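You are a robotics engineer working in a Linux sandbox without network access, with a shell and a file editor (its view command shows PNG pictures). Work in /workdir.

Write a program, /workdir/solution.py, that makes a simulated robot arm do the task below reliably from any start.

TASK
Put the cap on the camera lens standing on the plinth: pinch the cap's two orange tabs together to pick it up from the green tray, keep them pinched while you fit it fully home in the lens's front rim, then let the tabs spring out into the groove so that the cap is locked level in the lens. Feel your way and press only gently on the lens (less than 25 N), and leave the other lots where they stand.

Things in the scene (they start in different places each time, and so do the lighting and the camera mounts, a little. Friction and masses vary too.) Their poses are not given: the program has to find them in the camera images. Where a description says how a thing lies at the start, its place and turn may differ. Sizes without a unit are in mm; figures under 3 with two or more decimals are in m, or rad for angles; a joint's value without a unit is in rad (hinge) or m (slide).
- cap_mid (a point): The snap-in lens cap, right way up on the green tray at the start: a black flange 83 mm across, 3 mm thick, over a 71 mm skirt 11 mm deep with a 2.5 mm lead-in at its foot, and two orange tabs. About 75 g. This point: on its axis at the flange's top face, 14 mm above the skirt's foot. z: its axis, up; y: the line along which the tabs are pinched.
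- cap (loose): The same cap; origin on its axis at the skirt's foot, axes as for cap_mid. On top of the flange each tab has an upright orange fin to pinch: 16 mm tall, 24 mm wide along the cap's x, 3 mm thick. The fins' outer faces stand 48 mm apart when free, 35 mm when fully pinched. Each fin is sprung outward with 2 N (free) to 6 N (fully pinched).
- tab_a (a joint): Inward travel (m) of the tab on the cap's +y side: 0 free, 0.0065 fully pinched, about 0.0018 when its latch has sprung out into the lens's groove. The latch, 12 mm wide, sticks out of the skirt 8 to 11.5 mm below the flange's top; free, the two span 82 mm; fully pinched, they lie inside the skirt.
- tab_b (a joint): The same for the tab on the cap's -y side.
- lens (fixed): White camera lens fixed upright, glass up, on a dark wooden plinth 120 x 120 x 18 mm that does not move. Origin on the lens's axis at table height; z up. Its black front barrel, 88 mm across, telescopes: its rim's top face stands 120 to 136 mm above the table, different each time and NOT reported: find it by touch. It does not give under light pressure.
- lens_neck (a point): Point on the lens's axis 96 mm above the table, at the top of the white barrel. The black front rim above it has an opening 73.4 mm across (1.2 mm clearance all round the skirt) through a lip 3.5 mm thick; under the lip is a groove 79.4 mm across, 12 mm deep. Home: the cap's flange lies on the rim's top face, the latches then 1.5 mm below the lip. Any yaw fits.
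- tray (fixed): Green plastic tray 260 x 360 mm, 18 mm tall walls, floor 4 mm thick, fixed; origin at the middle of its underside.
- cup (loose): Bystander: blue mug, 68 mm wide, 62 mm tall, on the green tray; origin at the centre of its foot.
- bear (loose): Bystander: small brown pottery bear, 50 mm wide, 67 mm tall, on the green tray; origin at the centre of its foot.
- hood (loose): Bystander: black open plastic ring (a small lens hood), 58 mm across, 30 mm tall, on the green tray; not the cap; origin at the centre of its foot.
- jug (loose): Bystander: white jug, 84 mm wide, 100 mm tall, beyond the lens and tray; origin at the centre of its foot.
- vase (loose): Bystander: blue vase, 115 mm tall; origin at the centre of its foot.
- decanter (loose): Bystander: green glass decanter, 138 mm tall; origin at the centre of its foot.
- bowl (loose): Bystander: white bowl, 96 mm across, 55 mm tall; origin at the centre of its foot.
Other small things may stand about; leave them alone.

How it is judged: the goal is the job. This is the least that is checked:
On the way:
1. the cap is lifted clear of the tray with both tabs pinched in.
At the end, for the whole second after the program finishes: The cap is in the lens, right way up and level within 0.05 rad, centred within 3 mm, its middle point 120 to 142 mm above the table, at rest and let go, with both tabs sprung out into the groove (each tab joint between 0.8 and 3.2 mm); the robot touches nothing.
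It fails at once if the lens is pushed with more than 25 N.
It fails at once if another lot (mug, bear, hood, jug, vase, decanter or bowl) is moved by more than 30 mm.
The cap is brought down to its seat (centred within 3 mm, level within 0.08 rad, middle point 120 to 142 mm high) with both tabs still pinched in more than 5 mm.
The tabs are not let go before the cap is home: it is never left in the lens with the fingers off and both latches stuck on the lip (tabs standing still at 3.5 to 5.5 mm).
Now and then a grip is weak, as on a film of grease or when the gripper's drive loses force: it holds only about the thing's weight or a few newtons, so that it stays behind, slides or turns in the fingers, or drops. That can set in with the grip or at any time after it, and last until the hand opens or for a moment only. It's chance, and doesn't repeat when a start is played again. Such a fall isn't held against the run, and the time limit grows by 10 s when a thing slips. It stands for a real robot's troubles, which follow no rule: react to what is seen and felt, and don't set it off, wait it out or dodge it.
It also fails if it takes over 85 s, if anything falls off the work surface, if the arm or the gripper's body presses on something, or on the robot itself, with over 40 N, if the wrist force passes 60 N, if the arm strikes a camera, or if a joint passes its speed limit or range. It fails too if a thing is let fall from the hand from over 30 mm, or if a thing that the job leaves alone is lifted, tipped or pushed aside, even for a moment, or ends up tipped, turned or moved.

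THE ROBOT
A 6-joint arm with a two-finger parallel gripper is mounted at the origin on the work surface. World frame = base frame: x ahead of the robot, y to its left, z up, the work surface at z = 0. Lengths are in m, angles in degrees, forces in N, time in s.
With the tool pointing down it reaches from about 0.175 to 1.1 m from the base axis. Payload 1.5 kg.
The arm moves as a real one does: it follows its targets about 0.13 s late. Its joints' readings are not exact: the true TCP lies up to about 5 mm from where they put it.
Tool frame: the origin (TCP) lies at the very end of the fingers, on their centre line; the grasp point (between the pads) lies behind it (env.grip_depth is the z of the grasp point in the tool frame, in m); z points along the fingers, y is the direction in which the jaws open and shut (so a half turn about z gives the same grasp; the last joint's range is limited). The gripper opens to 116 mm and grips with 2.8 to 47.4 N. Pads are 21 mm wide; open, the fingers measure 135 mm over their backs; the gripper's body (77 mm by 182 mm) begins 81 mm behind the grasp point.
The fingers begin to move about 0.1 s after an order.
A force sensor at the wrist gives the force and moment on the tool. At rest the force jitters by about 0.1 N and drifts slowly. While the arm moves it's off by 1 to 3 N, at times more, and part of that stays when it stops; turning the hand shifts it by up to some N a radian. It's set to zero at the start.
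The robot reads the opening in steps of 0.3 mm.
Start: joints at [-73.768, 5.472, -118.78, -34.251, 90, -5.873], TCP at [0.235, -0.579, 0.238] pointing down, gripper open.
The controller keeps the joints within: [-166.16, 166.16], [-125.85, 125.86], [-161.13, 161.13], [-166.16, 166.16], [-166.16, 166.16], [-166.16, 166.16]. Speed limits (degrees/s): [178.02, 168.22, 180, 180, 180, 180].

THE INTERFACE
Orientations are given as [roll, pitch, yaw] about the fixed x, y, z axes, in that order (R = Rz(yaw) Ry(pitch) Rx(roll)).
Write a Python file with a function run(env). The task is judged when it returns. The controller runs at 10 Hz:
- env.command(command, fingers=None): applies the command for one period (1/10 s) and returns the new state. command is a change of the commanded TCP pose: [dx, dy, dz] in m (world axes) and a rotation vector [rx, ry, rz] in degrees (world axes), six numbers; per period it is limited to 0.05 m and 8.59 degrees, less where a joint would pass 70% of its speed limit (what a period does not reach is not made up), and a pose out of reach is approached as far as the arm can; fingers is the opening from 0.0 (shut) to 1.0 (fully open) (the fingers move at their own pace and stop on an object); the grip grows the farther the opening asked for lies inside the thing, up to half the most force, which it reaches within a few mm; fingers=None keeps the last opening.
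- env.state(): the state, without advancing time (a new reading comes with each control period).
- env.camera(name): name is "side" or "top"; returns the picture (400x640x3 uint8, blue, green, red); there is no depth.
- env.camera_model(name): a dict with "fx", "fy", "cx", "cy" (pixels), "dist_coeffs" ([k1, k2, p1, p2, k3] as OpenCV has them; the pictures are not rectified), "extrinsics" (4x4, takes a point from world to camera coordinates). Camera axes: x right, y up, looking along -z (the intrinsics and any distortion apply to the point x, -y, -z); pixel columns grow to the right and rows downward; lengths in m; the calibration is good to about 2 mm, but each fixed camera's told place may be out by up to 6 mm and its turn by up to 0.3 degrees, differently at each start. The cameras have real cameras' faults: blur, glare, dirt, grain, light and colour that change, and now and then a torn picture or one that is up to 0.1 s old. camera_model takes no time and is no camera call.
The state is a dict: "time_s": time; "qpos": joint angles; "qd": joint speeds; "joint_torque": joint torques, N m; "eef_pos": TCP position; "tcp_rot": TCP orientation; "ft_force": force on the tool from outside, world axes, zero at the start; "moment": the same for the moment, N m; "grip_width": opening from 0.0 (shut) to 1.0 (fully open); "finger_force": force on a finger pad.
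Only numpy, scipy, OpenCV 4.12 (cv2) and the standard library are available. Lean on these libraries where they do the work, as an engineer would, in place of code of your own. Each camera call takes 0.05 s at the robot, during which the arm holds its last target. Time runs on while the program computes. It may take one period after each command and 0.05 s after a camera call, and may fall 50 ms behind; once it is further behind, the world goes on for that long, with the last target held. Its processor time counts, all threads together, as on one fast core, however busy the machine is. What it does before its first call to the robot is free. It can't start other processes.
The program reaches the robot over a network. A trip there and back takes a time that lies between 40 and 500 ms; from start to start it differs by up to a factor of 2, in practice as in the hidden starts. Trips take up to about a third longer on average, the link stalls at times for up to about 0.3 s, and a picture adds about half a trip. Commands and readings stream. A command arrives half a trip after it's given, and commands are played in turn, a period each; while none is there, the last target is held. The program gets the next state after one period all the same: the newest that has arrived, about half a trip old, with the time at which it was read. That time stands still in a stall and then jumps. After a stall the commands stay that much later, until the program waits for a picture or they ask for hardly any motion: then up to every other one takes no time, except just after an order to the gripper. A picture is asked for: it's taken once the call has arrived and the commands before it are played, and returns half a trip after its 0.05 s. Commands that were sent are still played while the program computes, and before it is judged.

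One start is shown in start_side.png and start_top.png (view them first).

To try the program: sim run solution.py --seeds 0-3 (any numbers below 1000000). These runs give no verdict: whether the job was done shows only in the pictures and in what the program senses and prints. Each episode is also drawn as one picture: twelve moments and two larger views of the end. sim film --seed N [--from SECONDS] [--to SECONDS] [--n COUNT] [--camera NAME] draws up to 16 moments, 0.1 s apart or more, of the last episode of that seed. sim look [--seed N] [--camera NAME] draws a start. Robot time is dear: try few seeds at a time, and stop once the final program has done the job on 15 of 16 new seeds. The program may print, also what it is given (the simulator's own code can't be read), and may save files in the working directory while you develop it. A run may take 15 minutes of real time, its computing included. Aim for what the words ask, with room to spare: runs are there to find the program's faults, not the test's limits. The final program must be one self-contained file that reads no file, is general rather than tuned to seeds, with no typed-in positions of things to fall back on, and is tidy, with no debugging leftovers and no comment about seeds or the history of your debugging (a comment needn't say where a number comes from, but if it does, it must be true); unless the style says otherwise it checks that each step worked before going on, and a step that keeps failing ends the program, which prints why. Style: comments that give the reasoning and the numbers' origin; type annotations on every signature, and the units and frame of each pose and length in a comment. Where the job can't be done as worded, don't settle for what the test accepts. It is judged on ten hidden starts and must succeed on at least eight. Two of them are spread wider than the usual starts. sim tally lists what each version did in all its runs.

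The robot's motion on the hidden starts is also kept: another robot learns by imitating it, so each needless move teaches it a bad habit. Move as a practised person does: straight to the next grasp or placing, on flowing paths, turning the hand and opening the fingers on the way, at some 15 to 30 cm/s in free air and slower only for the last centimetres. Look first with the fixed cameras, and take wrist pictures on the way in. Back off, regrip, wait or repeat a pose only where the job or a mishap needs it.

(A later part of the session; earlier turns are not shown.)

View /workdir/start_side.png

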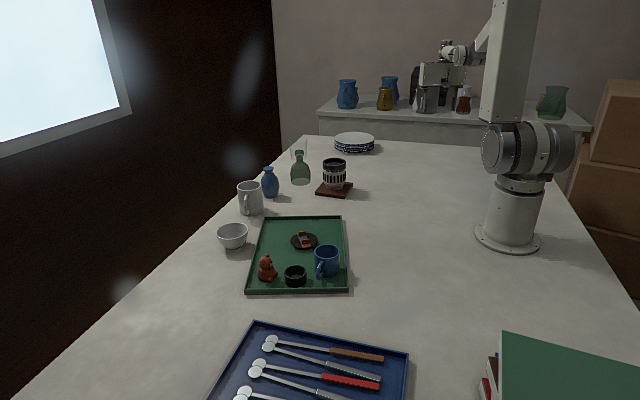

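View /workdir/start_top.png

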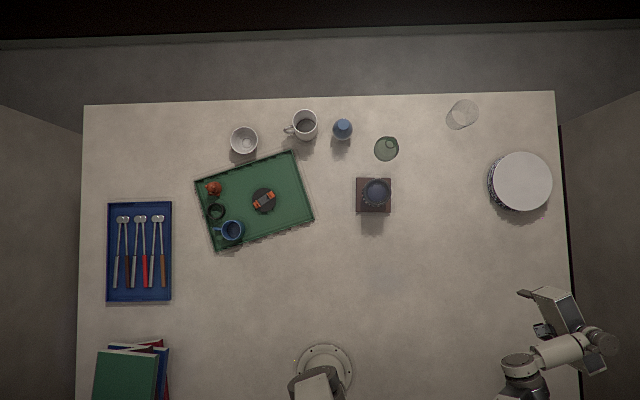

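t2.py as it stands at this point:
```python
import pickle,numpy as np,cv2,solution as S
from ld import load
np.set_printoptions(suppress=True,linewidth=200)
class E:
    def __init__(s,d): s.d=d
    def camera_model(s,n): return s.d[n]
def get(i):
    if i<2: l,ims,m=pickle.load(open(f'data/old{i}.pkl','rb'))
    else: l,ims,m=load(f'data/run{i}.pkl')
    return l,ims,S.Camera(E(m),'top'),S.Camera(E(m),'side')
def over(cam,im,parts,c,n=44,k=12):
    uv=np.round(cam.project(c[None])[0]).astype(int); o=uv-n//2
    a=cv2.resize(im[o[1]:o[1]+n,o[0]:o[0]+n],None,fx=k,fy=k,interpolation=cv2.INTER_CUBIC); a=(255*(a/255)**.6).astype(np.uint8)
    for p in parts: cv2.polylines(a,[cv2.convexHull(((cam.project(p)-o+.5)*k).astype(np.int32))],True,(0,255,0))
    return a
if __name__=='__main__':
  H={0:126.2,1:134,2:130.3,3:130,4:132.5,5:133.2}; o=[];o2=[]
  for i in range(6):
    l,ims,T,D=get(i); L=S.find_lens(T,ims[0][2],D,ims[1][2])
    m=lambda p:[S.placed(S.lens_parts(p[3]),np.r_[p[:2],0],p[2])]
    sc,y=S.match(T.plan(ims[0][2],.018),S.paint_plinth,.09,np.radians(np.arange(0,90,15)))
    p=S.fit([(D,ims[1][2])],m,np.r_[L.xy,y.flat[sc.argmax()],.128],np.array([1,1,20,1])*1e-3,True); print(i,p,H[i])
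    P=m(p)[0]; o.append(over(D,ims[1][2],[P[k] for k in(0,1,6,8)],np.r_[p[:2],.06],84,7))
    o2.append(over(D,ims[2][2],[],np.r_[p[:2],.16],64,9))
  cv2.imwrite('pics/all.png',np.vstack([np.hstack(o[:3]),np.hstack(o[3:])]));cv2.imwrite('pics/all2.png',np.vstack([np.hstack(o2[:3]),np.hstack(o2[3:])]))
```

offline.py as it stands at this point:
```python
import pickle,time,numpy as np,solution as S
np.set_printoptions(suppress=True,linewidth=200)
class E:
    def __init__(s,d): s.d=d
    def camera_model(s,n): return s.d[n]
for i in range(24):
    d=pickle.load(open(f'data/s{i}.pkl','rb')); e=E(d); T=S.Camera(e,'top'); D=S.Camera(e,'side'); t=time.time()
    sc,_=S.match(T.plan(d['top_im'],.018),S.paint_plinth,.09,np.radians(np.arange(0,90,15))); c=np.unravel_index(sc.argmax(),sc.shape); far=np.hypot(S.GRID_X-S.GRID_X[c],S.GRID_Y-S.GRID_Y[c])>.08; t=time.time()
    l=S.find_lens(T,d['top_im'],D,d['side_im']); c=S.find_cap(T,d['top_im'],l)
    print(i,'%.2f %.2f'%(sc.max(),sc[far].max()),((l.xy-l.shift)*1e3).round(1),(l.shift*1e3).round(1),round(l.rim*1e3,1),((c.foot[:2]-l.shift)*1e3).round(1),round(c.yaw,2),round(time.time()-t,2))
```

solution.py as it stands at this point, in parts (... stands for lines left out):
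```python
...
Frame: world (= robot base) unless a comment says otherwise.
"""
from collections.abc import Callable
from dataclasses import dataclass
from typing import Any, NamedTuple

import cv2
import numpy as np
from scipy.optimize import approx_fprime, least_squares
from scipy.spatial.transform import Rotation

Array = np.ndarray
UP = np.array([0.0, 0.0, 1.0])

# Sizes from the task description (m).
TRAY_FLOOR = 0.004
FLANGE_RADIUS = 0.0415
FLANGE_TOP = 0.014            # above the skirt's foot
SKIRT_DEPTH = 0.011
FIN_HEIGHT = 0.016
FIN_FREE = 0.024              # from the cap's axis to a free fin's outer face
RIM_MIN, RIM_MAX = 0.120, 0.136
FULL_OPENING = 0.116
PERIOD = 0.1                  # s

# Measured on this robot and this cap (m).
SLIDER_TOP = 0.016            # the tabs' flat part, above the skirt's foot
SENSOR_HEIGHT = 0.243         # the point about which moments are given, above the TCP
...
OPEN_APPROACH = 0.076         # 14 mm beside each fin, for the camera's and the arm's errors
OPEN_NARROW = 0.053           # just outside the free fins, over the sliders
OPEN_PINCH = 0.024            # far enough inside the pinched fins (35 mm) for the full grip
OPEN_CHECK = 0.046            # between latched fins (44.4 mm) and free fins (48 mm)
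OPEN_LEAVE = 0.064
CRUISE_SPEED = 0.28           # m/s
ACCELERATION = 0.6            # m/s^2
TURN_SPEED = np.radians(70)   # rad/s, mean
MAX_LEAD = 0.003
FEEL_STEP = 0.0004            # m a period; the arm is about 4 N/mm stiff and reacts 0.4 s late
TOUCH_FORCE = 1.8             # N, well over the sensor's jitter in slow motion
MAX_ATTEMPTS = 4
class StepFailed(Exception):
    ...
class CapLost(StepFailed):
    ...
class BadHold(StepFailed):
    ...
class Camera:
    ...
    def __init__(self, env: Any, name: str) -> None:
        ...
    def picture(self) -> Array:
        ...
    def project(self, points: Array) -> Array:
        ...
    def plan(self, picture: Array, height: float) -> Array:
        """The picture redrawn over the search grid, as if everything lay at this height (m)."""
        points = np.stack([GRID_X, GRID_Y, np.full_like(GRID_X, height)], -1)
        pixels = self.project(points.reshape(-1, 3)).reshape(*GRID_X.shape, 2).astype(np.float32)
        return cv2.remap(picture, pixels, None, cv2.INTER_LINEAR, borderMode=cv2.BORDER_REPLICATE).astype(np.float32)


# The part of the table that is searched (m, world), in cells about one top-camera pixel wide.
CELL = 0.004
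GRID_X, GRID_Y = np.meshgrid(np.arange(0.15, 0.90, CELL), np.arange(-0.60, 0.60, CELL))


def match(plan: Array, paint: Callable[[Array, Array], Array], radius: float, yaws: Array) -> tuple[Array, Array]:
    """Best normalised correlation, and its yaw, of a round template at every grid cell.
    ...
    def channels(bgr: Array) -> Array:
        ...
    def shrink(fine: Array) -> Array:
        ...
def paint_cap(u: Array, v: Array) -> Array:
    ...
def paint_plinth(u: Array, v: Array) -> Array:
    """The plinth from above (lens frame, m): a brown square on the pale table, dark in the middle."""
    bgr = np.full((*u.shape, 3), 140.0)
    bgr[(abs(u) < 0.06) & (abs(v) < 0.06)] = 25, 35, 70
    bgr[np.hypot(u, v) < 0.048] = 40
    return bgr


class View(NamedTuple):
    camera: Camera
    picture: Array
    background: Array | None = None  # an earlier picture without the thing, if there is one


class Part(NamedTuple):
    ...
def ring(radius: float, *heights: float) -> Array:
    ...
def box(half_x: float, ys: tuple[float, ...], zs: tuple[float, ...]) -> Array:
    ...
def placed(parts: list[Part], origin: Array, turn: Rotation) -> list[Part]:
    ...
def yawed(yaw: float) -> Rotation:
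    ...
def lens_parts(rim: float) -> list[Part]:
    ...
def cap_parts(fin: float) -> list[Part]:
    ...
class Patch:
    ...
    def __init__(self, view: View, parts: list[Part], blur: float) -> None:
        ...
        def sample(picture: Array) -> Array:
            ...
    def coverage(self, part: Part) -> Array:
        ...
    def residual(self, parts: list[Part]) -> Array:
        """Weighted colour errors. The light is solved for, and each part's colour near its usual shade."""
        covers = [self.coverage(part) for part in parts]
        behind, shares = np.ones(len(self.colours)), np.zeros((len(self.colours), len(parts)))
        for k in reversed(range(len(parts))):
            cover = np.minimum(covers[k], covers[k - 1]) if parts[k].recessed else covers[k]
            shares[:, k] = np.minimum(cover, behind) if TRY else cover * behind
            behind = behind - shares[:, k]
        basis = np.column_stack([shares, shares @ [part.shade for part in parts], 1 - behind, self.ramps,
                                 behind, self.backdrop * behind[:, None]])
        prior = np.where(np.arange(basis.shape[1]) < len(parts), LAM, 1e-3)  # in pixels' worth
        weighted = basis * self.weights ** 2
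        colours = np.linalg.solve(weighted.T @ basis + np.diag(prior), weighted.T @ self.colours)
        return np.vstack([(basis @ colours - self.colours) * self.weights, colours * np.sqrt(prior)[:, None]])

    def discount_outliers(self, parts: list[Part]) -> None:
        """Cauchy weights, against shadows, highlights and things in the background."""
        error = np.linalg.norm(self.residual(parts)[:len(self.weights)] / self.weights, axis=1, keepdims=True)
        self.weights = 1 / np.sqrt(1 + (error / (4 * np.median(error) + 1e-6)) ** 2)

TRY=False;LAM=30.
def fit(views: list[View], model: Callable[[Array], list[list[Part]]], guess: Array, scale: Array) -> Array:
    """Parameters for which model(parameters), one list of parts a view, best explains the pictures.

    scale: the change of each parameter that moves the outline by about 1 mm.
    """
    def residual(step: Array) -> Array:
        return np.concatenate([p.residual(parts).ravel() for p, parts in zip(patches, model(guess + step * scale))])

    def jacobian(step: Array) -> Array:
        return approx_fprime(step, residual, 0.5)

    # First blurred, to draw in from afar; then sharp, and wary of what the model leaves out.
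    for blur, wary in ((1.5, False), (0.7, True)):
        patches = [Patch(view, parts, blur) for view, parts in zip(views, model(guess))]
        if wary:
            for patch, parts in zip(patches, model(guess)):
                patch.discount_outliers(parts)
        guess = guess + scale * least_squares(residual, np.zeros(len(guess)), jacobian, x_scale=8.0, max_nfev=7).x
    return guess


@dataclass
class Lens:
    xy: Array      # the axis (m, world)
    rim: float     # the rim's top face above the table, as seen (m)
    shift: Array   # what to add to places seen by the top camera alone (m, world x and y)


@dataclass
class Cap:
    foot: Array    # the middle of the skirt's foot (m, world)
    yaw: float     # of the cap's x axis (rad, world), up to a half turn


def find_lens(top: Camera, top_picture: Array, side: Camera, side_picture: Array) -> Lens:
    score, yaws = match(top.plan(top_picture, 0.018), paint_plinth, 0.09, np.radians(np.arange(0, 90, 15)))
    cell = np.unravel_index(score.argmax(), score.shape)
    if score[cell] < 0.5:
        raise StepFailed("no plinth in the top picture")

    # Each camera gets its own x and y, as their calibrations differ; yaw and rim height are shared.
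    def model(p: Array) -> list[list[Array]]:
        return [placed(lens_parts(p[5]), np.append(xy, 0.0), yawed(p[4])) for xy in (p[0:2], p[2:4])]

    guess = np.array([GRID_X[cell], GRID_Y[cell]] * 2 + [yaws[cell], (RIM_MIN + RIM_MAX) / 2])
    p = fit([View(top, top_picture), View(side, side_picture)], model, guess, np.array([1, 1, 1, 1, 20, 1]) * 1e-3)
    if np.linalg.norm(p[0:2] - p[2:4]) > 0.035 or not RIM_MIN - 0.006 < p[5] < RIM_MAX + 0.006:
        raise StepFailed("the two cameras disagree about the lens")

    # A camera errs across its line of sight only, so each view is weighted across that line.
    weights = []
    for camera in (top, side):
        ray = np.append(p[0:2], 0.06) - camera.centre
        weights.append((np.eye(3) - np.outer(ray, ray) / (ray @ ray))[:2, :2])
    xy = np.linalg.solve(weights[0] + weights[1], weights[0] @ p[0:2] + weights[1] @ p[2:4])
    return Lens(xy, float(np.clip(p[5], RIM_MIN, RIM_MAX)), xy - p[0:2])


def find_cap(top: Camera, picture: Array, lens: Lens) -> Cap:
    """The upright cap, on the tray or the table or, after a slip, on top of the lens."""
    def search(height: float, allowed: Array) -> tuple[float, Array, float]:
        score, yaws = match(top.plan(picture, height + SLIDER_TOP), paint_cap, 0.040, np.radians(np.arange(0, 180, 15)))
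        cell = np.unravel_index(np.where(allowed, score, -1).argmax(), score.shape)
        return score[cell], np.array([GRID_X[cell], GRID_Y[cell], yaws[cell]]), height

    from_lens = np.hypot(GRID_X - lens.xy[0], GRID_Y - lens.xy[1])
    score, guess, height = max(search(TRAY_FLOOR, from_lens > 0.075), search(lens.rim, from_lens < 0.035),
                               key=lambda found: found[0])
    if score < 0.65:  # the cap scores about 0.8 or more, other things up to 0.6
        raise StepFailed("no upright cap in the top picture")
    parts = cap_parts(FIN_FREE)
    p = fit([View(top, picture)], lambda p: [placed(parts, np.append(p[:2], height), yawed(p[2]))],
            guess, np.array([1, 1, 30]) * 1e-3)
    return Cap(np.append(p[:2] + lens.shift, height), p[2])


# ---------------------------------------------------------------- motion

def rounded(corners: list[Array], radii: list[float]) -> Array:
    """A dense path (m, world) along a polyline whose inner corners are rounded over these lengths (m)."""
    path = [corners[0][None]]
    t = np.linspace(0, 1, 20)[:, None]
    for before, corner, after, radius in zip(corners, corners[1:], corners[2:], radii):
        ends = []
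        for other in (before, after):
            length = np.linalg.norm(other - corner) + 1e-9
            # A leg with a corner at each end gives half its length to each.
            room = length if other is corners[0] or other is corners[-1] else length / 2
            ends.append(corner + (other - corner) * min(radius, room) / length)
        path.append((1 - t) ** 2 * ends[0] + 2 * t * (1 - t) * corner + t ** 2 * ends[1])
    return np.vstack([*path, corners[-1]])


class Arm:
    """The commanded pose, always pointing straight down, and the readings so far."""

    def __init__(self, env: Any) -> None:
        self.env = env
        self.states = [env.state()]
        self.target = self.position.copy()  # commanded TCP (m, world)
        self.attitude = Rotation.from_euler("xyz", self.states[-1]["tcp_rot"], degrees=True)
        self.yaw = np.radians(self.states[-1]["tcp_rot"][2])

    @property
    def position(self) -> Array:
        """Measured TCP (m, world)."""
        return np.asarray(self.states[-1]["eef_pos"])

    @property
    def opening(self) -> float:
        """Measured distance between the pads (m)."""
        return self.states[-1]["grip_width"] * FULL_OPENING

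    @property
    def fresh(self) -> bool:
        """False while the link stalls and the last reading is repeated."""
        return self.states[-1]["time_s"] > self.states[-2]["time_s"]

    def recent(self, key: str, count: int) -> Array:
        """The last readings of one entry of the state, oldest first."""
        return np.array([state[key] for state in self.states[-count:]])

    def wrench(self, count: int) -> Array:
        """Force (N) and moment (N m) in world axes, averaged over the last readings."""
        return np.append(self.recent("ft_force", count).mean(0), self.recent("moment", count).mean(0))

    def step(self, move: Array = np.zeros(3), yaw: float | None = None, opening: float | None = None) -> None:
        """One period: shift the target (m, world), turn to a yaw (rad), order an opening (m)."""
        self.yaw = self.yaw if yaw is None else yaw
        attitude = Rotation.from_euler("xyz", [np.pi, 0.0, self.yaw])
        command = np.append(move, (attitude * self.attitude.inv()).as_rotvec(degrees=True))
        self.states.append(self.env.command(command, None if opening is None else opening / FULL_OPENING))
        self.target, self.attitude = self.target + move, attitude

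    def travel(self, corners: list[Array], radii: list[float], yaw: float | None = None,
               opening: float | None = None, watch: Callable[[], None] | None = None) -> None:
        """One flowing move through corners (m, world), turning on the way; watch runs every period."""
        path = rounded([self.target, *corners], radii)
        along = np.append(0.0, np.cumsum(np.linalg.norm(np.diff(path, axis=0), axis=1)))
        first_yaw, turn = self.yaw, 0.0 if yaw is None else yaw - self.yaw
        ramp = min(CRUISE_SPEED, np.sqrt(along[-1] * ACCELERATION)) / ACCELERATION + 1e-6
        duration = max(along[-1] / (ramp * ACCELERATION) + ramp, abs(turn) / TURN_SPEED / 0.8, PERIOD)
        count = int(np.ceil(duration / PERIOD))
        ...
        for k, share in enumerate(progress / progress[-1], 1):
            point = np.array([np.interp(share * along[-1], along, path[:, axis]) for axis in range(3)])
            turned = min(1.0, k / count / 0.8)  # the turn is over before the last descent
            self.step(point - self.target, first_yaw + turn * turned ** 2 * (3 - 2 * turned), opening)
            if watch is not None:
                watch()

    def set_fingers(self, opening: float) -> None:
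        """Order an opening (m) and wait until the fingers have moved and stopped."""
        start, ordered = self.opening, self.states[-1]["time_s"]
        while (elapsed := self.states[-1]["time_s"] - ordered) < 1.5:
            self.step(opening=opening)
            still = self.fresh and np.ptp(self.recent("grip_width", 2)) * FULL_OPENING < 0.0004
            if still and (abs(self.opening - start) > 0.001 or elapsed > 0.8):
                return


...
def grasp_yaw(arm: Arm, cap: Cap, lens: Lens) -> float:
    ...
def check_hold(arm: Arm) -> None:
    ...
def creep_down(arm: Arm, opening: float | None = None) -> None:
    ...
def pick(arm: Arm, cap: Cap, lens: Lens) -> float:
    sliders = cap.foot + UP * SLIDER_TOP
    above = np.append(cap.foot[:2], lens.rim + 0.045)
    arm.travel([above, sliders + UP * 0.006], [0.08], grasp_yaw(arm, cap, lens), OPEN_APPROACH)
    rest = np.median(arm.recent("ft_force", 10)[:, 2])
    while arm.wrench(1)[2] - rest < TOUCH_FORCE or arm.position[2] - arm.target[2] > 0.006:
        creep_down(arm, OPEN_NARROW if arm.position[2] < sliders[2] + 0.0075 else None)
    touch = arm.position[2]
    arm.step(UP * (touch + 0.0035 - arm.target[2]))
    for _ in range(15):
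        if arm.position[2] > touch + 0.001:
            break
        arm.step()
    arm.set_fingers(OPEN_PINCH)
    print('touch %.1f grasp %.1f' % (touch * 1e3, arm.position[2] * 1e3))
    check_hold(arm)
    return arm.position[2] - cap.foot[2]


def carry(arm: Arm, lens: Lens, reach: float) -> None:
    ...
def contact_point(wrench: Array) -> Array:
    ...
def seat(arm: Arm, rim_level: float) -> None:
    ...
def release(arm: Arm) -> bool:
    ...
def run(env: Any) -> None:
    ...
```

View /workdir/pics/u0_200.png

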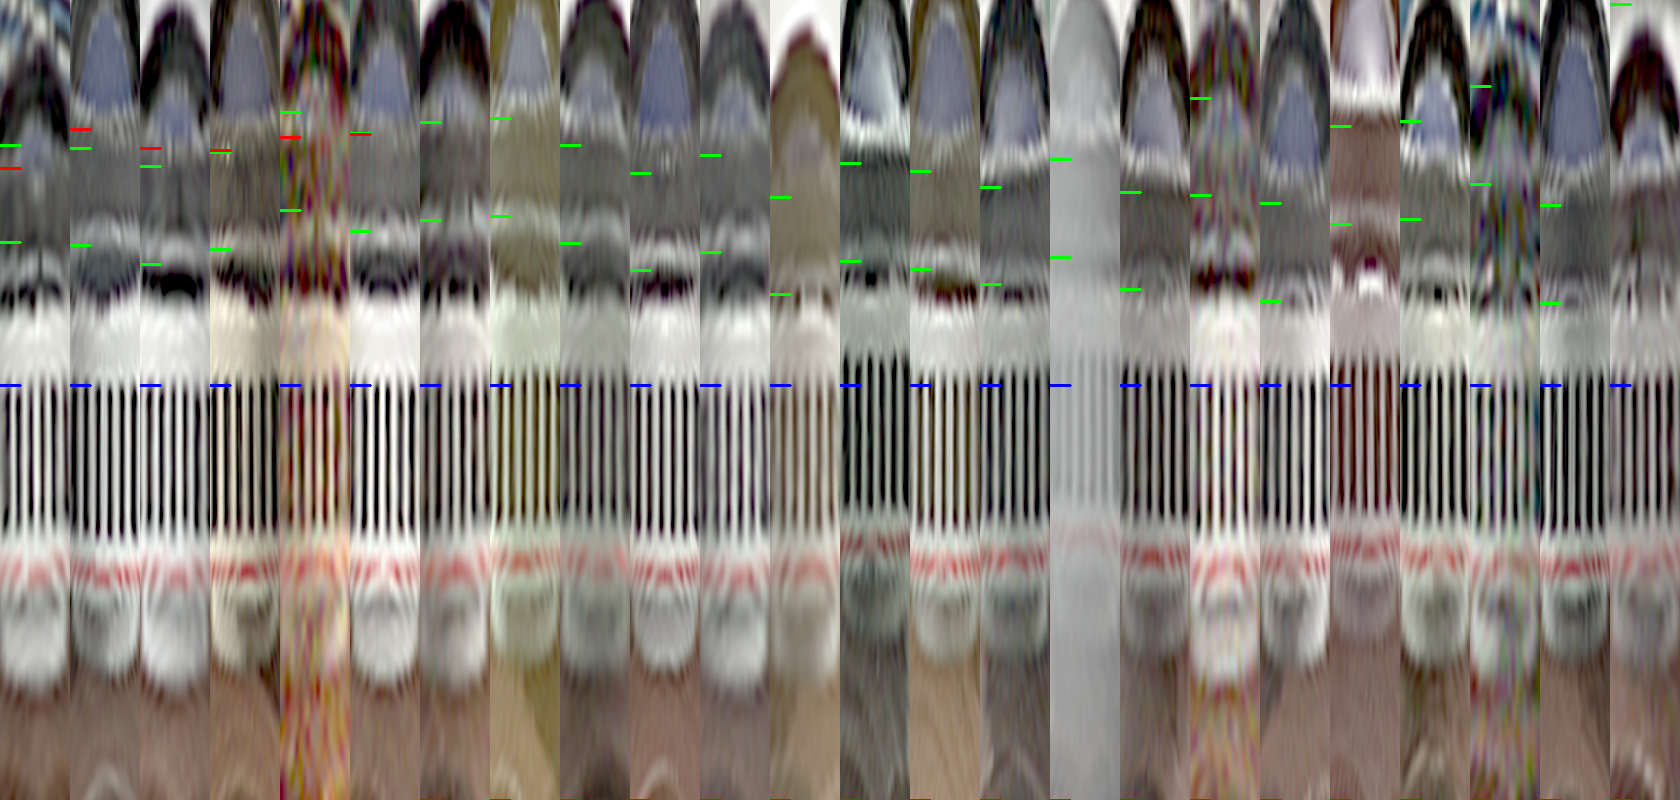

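```bash
cd /workdir; cat > t5.py <<'E'
from t2 import *
from scipy.ndimage import gaussian_filter1d as gf, uniform_filter1d as uf
from scipy.optimize import nnls
from scipy.special import ndtr
import sys
S.TRY=0; S.LAM=200
H={0:126.2,1:134,2:130.3,3:130,4:132.5,5:133.2}
def read(D,im,xy):
    z=np.arange(.030,.150,.0005)
    a0=np.arctan2(*(D.centre[:2]-xy)[::-1]); A,Z=np.meshgrid(a0+np.linspace(-.8,.8,48),z)
    uv=D.project(np.stack([xy[0]+.043*np.cos(A),xy[1]+.043*np.sin(A),Z],-1).reshape(-1,3)).reshape(*A.shape,2).astype(np.float32)
    u=cv2.remap(cv2.cvtColor(im,cv2.COLOR_BGR2GRAY).astype(np.float32),uv,None,cv2.INTER_CUBIC)
    hp=u-gf(u,5,axis=1); pat=hp[(z>.058)&(z<.082)].mean(0); e=hp@pat
    k=uf(e,60).argmax(); off=z[k]-.068; z=z-off
    px=np.linalg.norm(D.centre[:2]-xy)/D.matrix[1,1]*1.1
    sel=(z>.089)&(z<.124); p=u.mean(1)[sel]; zz=z[sel]; step=lambda t:ndtr((t-zz)/(.4*px))
    best=[]
    for h in np.arange(.120,.1361,.0005):
      for top in (.0975,.0985,.0995,.1005,.1015):
        w=step(top); b=step(max(top,h-.0172)); n=step(max(top,h-.0218))
        B=np.column_stack([w,b-n,1-b,n-w]); keep=ndtr((h-.003-zz)/.001)
        # barrel level, band brighter than barrel, neck free
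        B=np.column_stack([np.ones_like(w),w,b-n,n-w,w-n])
        c,r=nnls(B*keep[:,None],p*keep); best.append((r/np.sqrt((keep**2).sum()),h,top))
    r,h,top=min(best)
    return h,off,top,u,z
if __name__=='__main__':
  cols=[]
  for i in range(24):
    d=pickle.load(open(f'data/s{i}.pkl','rb')); e=E(d); T=S.Camera(e,'top'); D=S.Camera(e,'side')
    sc,y=S.match(T.plan(d['top_im'],.018),S.paint_plinth,.09,np.radians(np.arange(0,90,15))); k=sc.argmax()
    m=lambda p:[S.placed(S.lens_parts(.128),np.r_[p[:2],0],S.yawed(p[2]))]
    p=S.fit([S.View(D,d['side_im'])],m,np.r_[S.GRID_X.flat[k],S.GRID_Y.flat[k],y.flat[k]],np.array([1,1,20])*1e-3)
    h,off,top,u,z=read(D,d['side_im'],p[:2]); print(i,np.round([h*1e3,off*1e3,top*1e3],1),H.get(i,''))
    im=cv2.cvtColor(cv2.resize((255*(u.clip(0)/u.max())**.6).astype(np.uint8),(70,720)),cv2.COLOR_GRAY2BGR)
    for zz,c in((h,(0,255,0)),(h-.0195,(0,255,0)),(.083,(255,0,0)),(.053,(255,0,0))): r=int((zz-z[0])/.0005*3); cv2.line(im,(0,r),(20,r),c,2)
    cols.append(im[::-1])
  cv2.imwrite('pics/all.png',np.hstack(cols))
E
python3 t5.py
```

View /workdir/pics/all.png

```text
0 [124.5   1.   97.5] 126.2
1 [132.5  -1.   99.5] 134
2 [128.5   1.   98.5] 130.3
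3 [129.5   0.5  99.5] 130
4 [131.    1.   98.5] 132.5
5 [131.5   0.5  99.5] 133.2
6 [133.    0.5  97.5] 
7 [133.    1.   98.5] 
8 [131.    1.   97.5] 
9 [128.    1.   99.5] 
10 [131.    0.   98.5] 
11 [122.    3.   98.5] 
12 [123.    6.   97.5] 
13 [126.    2.5  97.5] 
14 [120.    6.   97.5] 
15 [124.5   6.   97.5] 
16 [120.    9.5  97.5] 
17 [128.5   0.5  99.5] 
18 [120.    3.   97.5] 
19 [131.    2.  100.5] 
20 [122.    3.   97.5] 
21 [122.    1.5  97.5] 
22 [120.    4.5  97.5] 
23 [122.    3.5  97.5]
```

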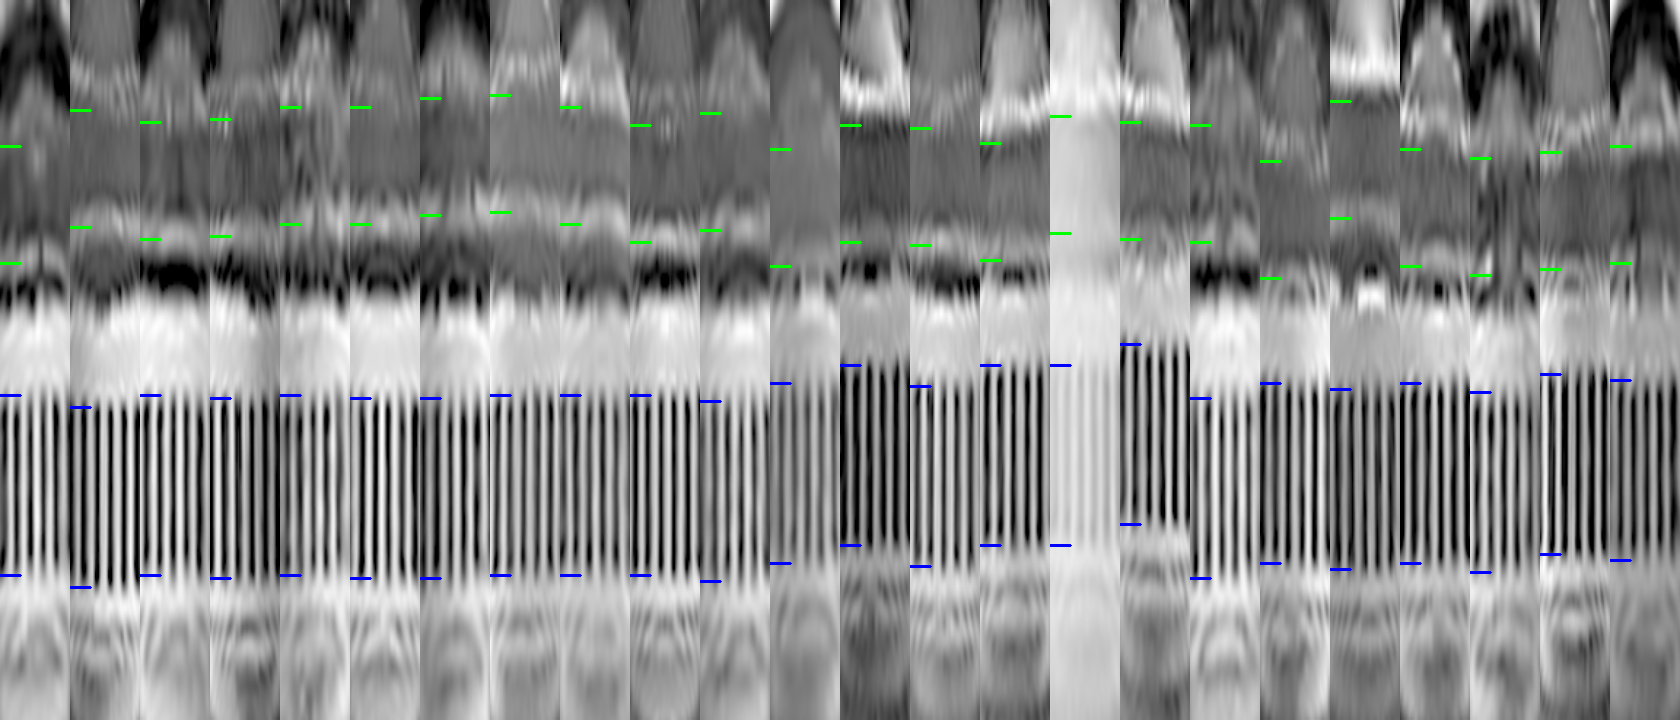

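```bash
cd /workdir; python3 - <<'E'
s=open('solution.py').read()
s=s.replace("np.minimum(cover, behind) if TRY else cover * behind","cover * behind").replace("\nTRY=False;LAM=30.\n","\n\n").replace("LAM, 1e-3","100.0, 1e-3")
s=s.replace("from scipy.optimize import approx_fprime, least_squares\n","from scipy.ndimage import gaussian_filter1d, uniform_filter1d\nfrom scipy.optimize import approx_fprime, least_squares, nnls\n").replace("import Rotation\n","import Rotation\nfrom scipy.special import ndtr\n")
a=s.index('@dataclass\nclass Lens'); b=s.index('def find_cap')
s=s[:a]+'''@dataclass
class Lens:
    xy: Array       # the axis (m, world)
    rim: float      # the rim's top face above the table, as seen (m)
    shift: Array    # what to add to places seen by the top camera (m, world x and y)
    side_xy: Array  # the axis as the side camera has it (m, world)


@dataclass
class Cap:
    foot: Array     # the middle of the skirt's foot (m, world)
    yaw: float      # of the cap's x axis (rad, world), up to a half turn


def read_barrel(view: View, xy: Array) -> tuple[Array, float]:
    """The lens's axis (m, world), put right along the line of sight, and its rim height (m).

    The rim's outline is easily lost among things behind it, so the barrel's near face is read
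    instead: its 30 mm ribs are centred 69.5 mm up, and a silver band runs 17 to 22 mm below the rim.
    """
    spacing, radius = 0.0005, 0.043
    sight = view.camera.centre[:2] - xy
    heights = np.arange(0.030, 0.150, spacing)
    angle, z = np.meshgrid(np.arctan2(sight[1], sight[0]) + np.linspace(-0.8, 0.8, 48), heights)
    points = np.stack([xy[0] + radius * np.cos(angle), xy[1] + radius * np.sin(angle), z], -1)
    face = view.camera.sample(view.picture, points).mean(-1)

    stripes = face - gaussian_filter1d(face, 5, axis=1)
    ribbed = stripes @ stripes[(heights > 0.058) & (heights < 0.082)].mean(0)
    too_high = heights[uniform_filter1d(ribbed, round(0.030 / spacing)).argmax()] - 0.0695
    heights = heights - too_high
    near = (heights > 0.090) & (heights < 0.126)
    blur = 0.45 * np.linalg.norm(sight) / view.camera.matrix[1, 1]  # m at the lens

    def misfit(rim: float, white_top: float) -> float:
        white, under_band, over_band = (ndtr((max(white_top, edge) - heights[near]) / blur)
                                        for edge in (white_top, rim - 0.0218, rim - 0.0172))
        weight = ndtr((rim - 0.003 - heights[near]) / 0.001)  # the rim's top may shine
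        # Over the black barrel's level, white and band can only be brighter; the tube is either.
        basis = np.column_stack([np.ones_like(white), white, over_band - under_band,
                                 under_band - white, white - under_band])
        return nnls(basis * weight[:, None], face.mean(1)[near] * weight)[1] / np.linalg.norm(weight)

    rim = min(np.arange(RIM_MIN, RIM_MAX + spacing, spacing),
              key=lambda rim: min(misfit(rim, top) for top in np.arange(0.098, 0.1035, 0.001)))
    # What looks too high stands farther off.
    return xy - sight * too_high / (view.camera.centre[2] - 0.0695), float(rim)


def find_lens(top: View, side: View) -> Lens:
    def locate(view: View, pose: Array, rim: float) -> Array:
        """pose: x, y (m) and the plinth's yaw (rad), world."""
        parts = lens_parts(rim)
        return fit(view, lambda p: placed(parts, np.append(p[:2], 0.0), yawed(p[2])), pose, np.array([1, 1, 20]) * 1e-3)

    # The plinth's outline, and the round front end right above it.
    plinth, yaws = match(top.camera.plan(top.picture, 0.018), paint_plinth, 0.09, np.radians(np.arange(0, 90, 15)))
    front, _ = match(top.camera.plan(top.picture, 0.120), paint_front, 0.042, np.zeros(1))
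    score = plinth + 0.4 * cv2.dilate(front, np.ones((5, 5)))
    cell = np.unravel_index(score.argmax(), score.shape)
    if plinth[cell] < 0.5:  # the plinth scores 0.65 or more
        raise StepFailed("no plinth in the top picture")

    # Each camera gets its own place for the lens, as their calibrations differ.
    rough = np.array([GRID_X[cell], GRID_Y[cell], yaws[cell]])
    pose, rim = rough.copy(), (RIM_MIN + RIM_MAX) / 2
    for _ in range(2):
        pose = locate(side, pose, rim)
        pose[:2], rim = read_barrel(side, pose[:2])
    top_xy, side_xy = locate(top, rough, rim)[:2], pose[:2]
    if np.linalg.norm(top_xy - side_xy) > 0.045:
        raise StepFailed("the two cameras disagree about the lens")

    # A camera errs across its line of sight only, so each view is weighted across that line.
    weights = []
    for view in (top, side):
        ray = np.append(top_xy, 0.06) - view.camera.centre
        weights.append((np.eye(3) - np.outer(ray, ray) / (ray @ ray))[:2, :2])
    xy = np.linalg.solve(weights[0] + weights[1], weights[0] @ top_xy + weights[1] @ side_xy)
    return Lens(xy, rim, xy - top_xy, side_xy)


def see_held_cap(side: View, lens: Lens, tcp: Array, yaw: float, reach: float, opening: float) -> Array:
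    """The middle of the held cap's foot (m, world) as the side camera has it.

    tcp (m), yaw (rad): the hand's pose, world. reach: its height over the foot. opening: of the fingers (m).
    """
    sight = side.camera.centre - tcp
    if yawed(yaw).apply([0, 1, 0]) @ sight < 0:
        yaw += np.pi
    across = np.cross(UP, sight) / np.linalg.norm(sight[:2])
    cap = cap_parts(FIN_PINCHED)
    far, near = ([Part(box(0.0105, (side * opening / 2, side * (opening / 2 + 0.0095)), (reach, reach + 0.045)), 0.45)]
                 for side in (-1, 1))
    far.append(Part(box(0.0095, (-opening / 2,), (reach, reach + 0.045)), 0.1))  # its black pad
    expected = np.append(tcp[:2] + lens.side_xy - lens.xy, tcp[2] - reach)

    def model(p: Array) -> list[Part]:
        """p: the cap's shift across the view and upward, and the fingers' along the cap's x (m)."""
        foot = expected + across * p[0] + UP * p[1]
        grip = foot + yawed(yaw).apply([p[2], 0, 0])
        return (placed(cap[:-2], foot, yawed(yaw)) + placed(far, grip, yawed(yaw))
                + placed(cap[-2:], foot, yawed(yaw)) + placed(near, grip, yawed(yaw)))

    p = fit(side, model, np.zeros(3), np.full(3, 1e-3))
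    see_held_cap.dbg = (model(p), p, across)
    return expected + across * p[0] + UP * p[1]


'''+s[b:]
s=s.replace("FIN_FREE = ","FIN_PINCHED = 0.0175\nFIN_FREE = ")
s=s.replace('''def fit(views: list[View], model: Callable[[Array], list[list[Part]]], guess''','''def fit(view: View, model: Callable[[Array], list[Part]], guess''').replace("model(parameters), one list of parts a view, best explains the pictures","the parts model(parameters) best explain the picture")
s=s.replace("np.concatenate([p.residual(parts).ravel() for p, parts in zip(patches, model(guess + step * scale))])","patch.residual(model(guess + step * scale)).ravel()")
s=s.replace('''        patches = [Patch(view, parts, blur) for view, parts in zip(views, model(guess))]
        if wary:
            for patch, parts in zip(patches, model(guess)):
                patch.discount_outliers(parts)
''','''        patch = Patch(view, model(guess), blur)
        if wary:
            patch.discount_outliers(model(guess))
''')
s=s.replace("fit([View(top, picture)], lambda p: [placed(parts, np.append(p[:2], height), yawed(p[2]))],","fit(top, lambda p: placed(parts, np.append(p[:2], height), yawed(p[2])),").replace("def find_cap(top: Camera, picture: Array, lens","def find_cap(top: View, lens").replace("match(top.plan(picture, height","match(top.camera.plan(top.picture, height")
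a=s.index('    def plan(');b=s.index('# The part of the table')
s=s[:a]+'''    def sample(self, picture: Array, points: Array) -> Array:
        """The picture's colours at a grid of world points (rows x columns x 3, m)."""
        pixels = self.project(points.reshape(-1, 3)).reshape(*points.shape[:2], 2).astype(np.float32)
        return cv2.remap(picture.astype(np.float32), pixels, None, cv2.INTER_CUBIC, borderMode=cv2.BORDER_REPLICATE)

    def plan(self, picture: Array, height: float) -> Array:
        """The picture redrawn over the search grid, as if everything lay at this height (m)."""
        return self.sample(picture, np.stack([GRID_X, GRID_Y, np.full_like(GRID_X, height)], -1))


'''+s[b:]
s=s.replace('''class View(''','''def paint_front(u: Array, v: Array) -> Array:
    """The lens's front end from above (lens frame, m): bluish glass in a black ring."""
    bgr = np.full((*u.shape, 3), 35.0)
    bgr[np.hypot(u, v) < 0.029] = 85, 55, 55
    return bgr


class View(''')
open('solution.py','w').write(s)
E
cat > offline.py <<'E'
from t2 import *
import time
for i in range(24):
    d=pickle.load(open(f'data/s{i}.pkl','rb')); e=E(d); T=S.View(S.Camera(e,'top'),d['top_im']); D=S.View(S.Camera(e,'side'),d['side_im'])
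    sc,_=S.match(T.camera.plan(d['top_im'],.018),S.paint_plinth,.09,np.radians(np.arange(0,90,15)));f,_=S.match(T.camera.plan(d['top_im'],.12),S.paint_front,.042,np.zeros(1)); sc=sc+.4*cv2.dilate(f,np.ones((5,5))); c=np.unravel_index(sc.argmax(),sc.shape); far=np.hypot(S.GRID_X-S.GRID_X[c],S.GRID_Y-S.GRID_Y[c])>.08; t=time.time()
    l=S.find_lens(T,D); c=S.find_cap(T,l)
    print(i,'%.2f %.2f'%(sc.max(),sc[far].max()),((l.xy-l.shift)*1e3).round(1),((l.side_xy-l.xy+l.shift)*1e3).round(1),round(l.rim*1e3,1),((c.foot[:2]-l.shift)*1e3).round(1),round(c.yaw,2),round(time.time()-t,2))
E
cat > t6.py <<'E'
from t2 import *
import time
home={0:(574,-281.3),1:(527.7,283),2:(593.8,-191.8),3:(414.2,293.1),4:(580.7,-297.9),5:(567.8,100.5)}
o=[]
for i in range(6):
    l,ims,T,D=get(i); L=S.find_lens(S.View(T,ims[0][2]),S.View(D,ims[1][2])); st=l[ims[2][1]][2]
    zg=[x[2]['eef_pos'][2] for x in l if x[0]=='set_fingers'][0:6][-1]; reach=zg-.004; tcp=st['eef_pos']; t=time.time()
    foot=S.see_held_cap(S.View(D,ims[2][2],ims[1][2]),L,tcp,np.radians(st['tcp_rot'][2]),reach,st['grip_width']*.116)
    parts,p,ac=S.see_held_cap.dbg; sight=D.centre-tcp; tw=sight[:2]/np.linalg.norm(sight[:2]); el=sight[2]/np.linalg.norm(sight[:2])
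    e=tcp[:2]*1e3-home[i]; e0=(tcp[:2]-L.xy)*1e3
    print(i,'true across %.1f toward %.1f | prior %.1f %.1f| seen across %.1f toward %.1f'%(e@ac[:2],e@tw,e0@ac[:2],e0@tw,(foot[:2]-L.side_xy)@ac[:2]*1e3,((foot[:2]-L.side_xy)@tw-p[1]/el)*1e3),(p*1e3).round(1),round(time.time()-t,2))
    o.append(over(D,ims[2][2],[q.points for q in parts],foot+[0,0,.02],54,10))
cv2.imwrite('pics/all.png',np.vstack([np.hstack(o[:3]),np.hstack(o[3:])]))
E
export OMP_NUM_THREADS=1; python3 offline.py; python3 t6.py
```

View /workdir/pics/all.png

```text
0 0.94 0.54 [ 576.9 -280.9] [-10.8  18.6] 126.0 [512.8 107.4] 2.29 0.54
1 1.01 0.66 [519.9 279. ] [ 2.9 -1.5] 133.5 [ 505.5 -308.9] 1.39 0.57
2 0.93 0.57 [ 596.8 -191.1] [ 0.3 13.7] 130.5 [477.2 132.8] 1.93 0.53
3 0.91 0.72 [416.5 287.8] [-0.1  5.6] 131.0 [ 450.9 -347.8] 0.94 0.56
4 0.92 0.63 [ 573.  -295.7] [ 3.  16.3] 133.0 [559.  215.7] 2.31 0.54
5 1.08 0.74 [566.8  99.7] [0.4 5. ] 133.0 [ 479.2 -223.5] 0.57 0.54
6 0.85 0.64 [ 608.6 -293.6] [-1.8 -1.4] 134.5 [447.2 273.4] 0.24 0.53
7 1.05 0.66 [565.5 202.5] [4.9 8. ] 134.5 [ 444.6 -201.7] 2.11 0.57
8 0.99 0.78 [ 424.5 -236. ] [-3.4 -9.8] 132.0 [526.2 165.5] 0.33 0.53
9 0.90 0.55 [577.7 283.5] [-9.4 19.4] 129.5 [ 543.3 -325.4] 1.18 0.57
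10 0.89 0.59 [ 430.3 -287.4] [-1.9 16.9] 132.5 [522.8 103.4] 0.58 0.54
11 0.99 0.66 [ 391.  -294.4] [12.2 -2. ] 124.0 [425.5  56.4] 2.14 0.54
12 0.88 0.59 [591.2 297.9] [2.  0.9] 125.0 [ 496.4 -130.2] 0.71 0.59
13 0.76 0.67 [576.  335.8] [-5.7  1.2] 127.0 [ 591.  -205.6] 0.29 0.61
14 0.99 0.67 [580.  201.2] [ 6.4 -1.9] 123.0 [ 553.  -139.1] 0.9 0.56
15 1.02 0.66 [616.8 -81.7] [-2.4  6.6] 126.5 [380.7 228.1] 2.56 0.57
16 0.95 0.75 [554.3 173.2] [ 8.4 -2.6] 121.5 [ 525.2 -324. ] 1.75 0.6
17 1.00 0.74 [ 560.4 -226.4] [  8.5 -15.4] 129.5 [480.7 166.7] 0.74 0.55
18 1.00 0.55 [585.9 177.2] [-4.9 12.4] 121.0 [ 369.5 -302.2] 0.12 0.57
19 0.96 0.58 [398.5 285.4] [ 1.9 -3.9] 132.5 [ 453.3 -295.6] 1.05 0.6
20 1.04 0.67 [439.9  60.6] [5.2 3.1] 124.0 [ 601.  -329.7] 2.75 0.59
21 0.99 0.55 [ 564.6 -270.9] [-13.1   8.9] 124.0 [582.2 151.5] 2.91 0.54
22 0.94 0.71 [536.  354.2] [-0.9  4.2] 120.5 [ 537.8 -284.6] 2.05 0.65
23 0.98 0.61 [ 492.5 -214.7] [2.  8.5] 123.5 [578.4 135.2] 0.83 0.6
0 true across -1.1 toward 2.0 | prior -1.2 -0.2| seen across -0.9 toward 7.7 [ 0.3 -2.5  1.9] 0.05
1 true across 6.8 toward -2.0 | prior -0.6 -0.2| seen across 4.9 toward 14.7 [ 5.5 -8.2  0.7] 0.08
2 true across -4.4 toward 1.3 | prior 0.7 -0.5| seen across -0.6 toward 4.5 [-1.3 -1.8 39.2] 0.06
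3 true across -1.4 toward -5.1 | prior 0.2 -0.8| seen across 1.1 toward -2.9 [ 0.8  1.1 -3.7] 0.06
4 true across 3.5 toward 5.5 | prior -0.2 -0.4| seen across 3.3 toward 15.9 [ 3.5 -5.4  0.3] 0.06
5 true across 0.6 toward -0.5 | prior 0.4 -1.0| seen across 2.0 toward -4.1 [ 1.6  1.4 -3.3] 0.07
```

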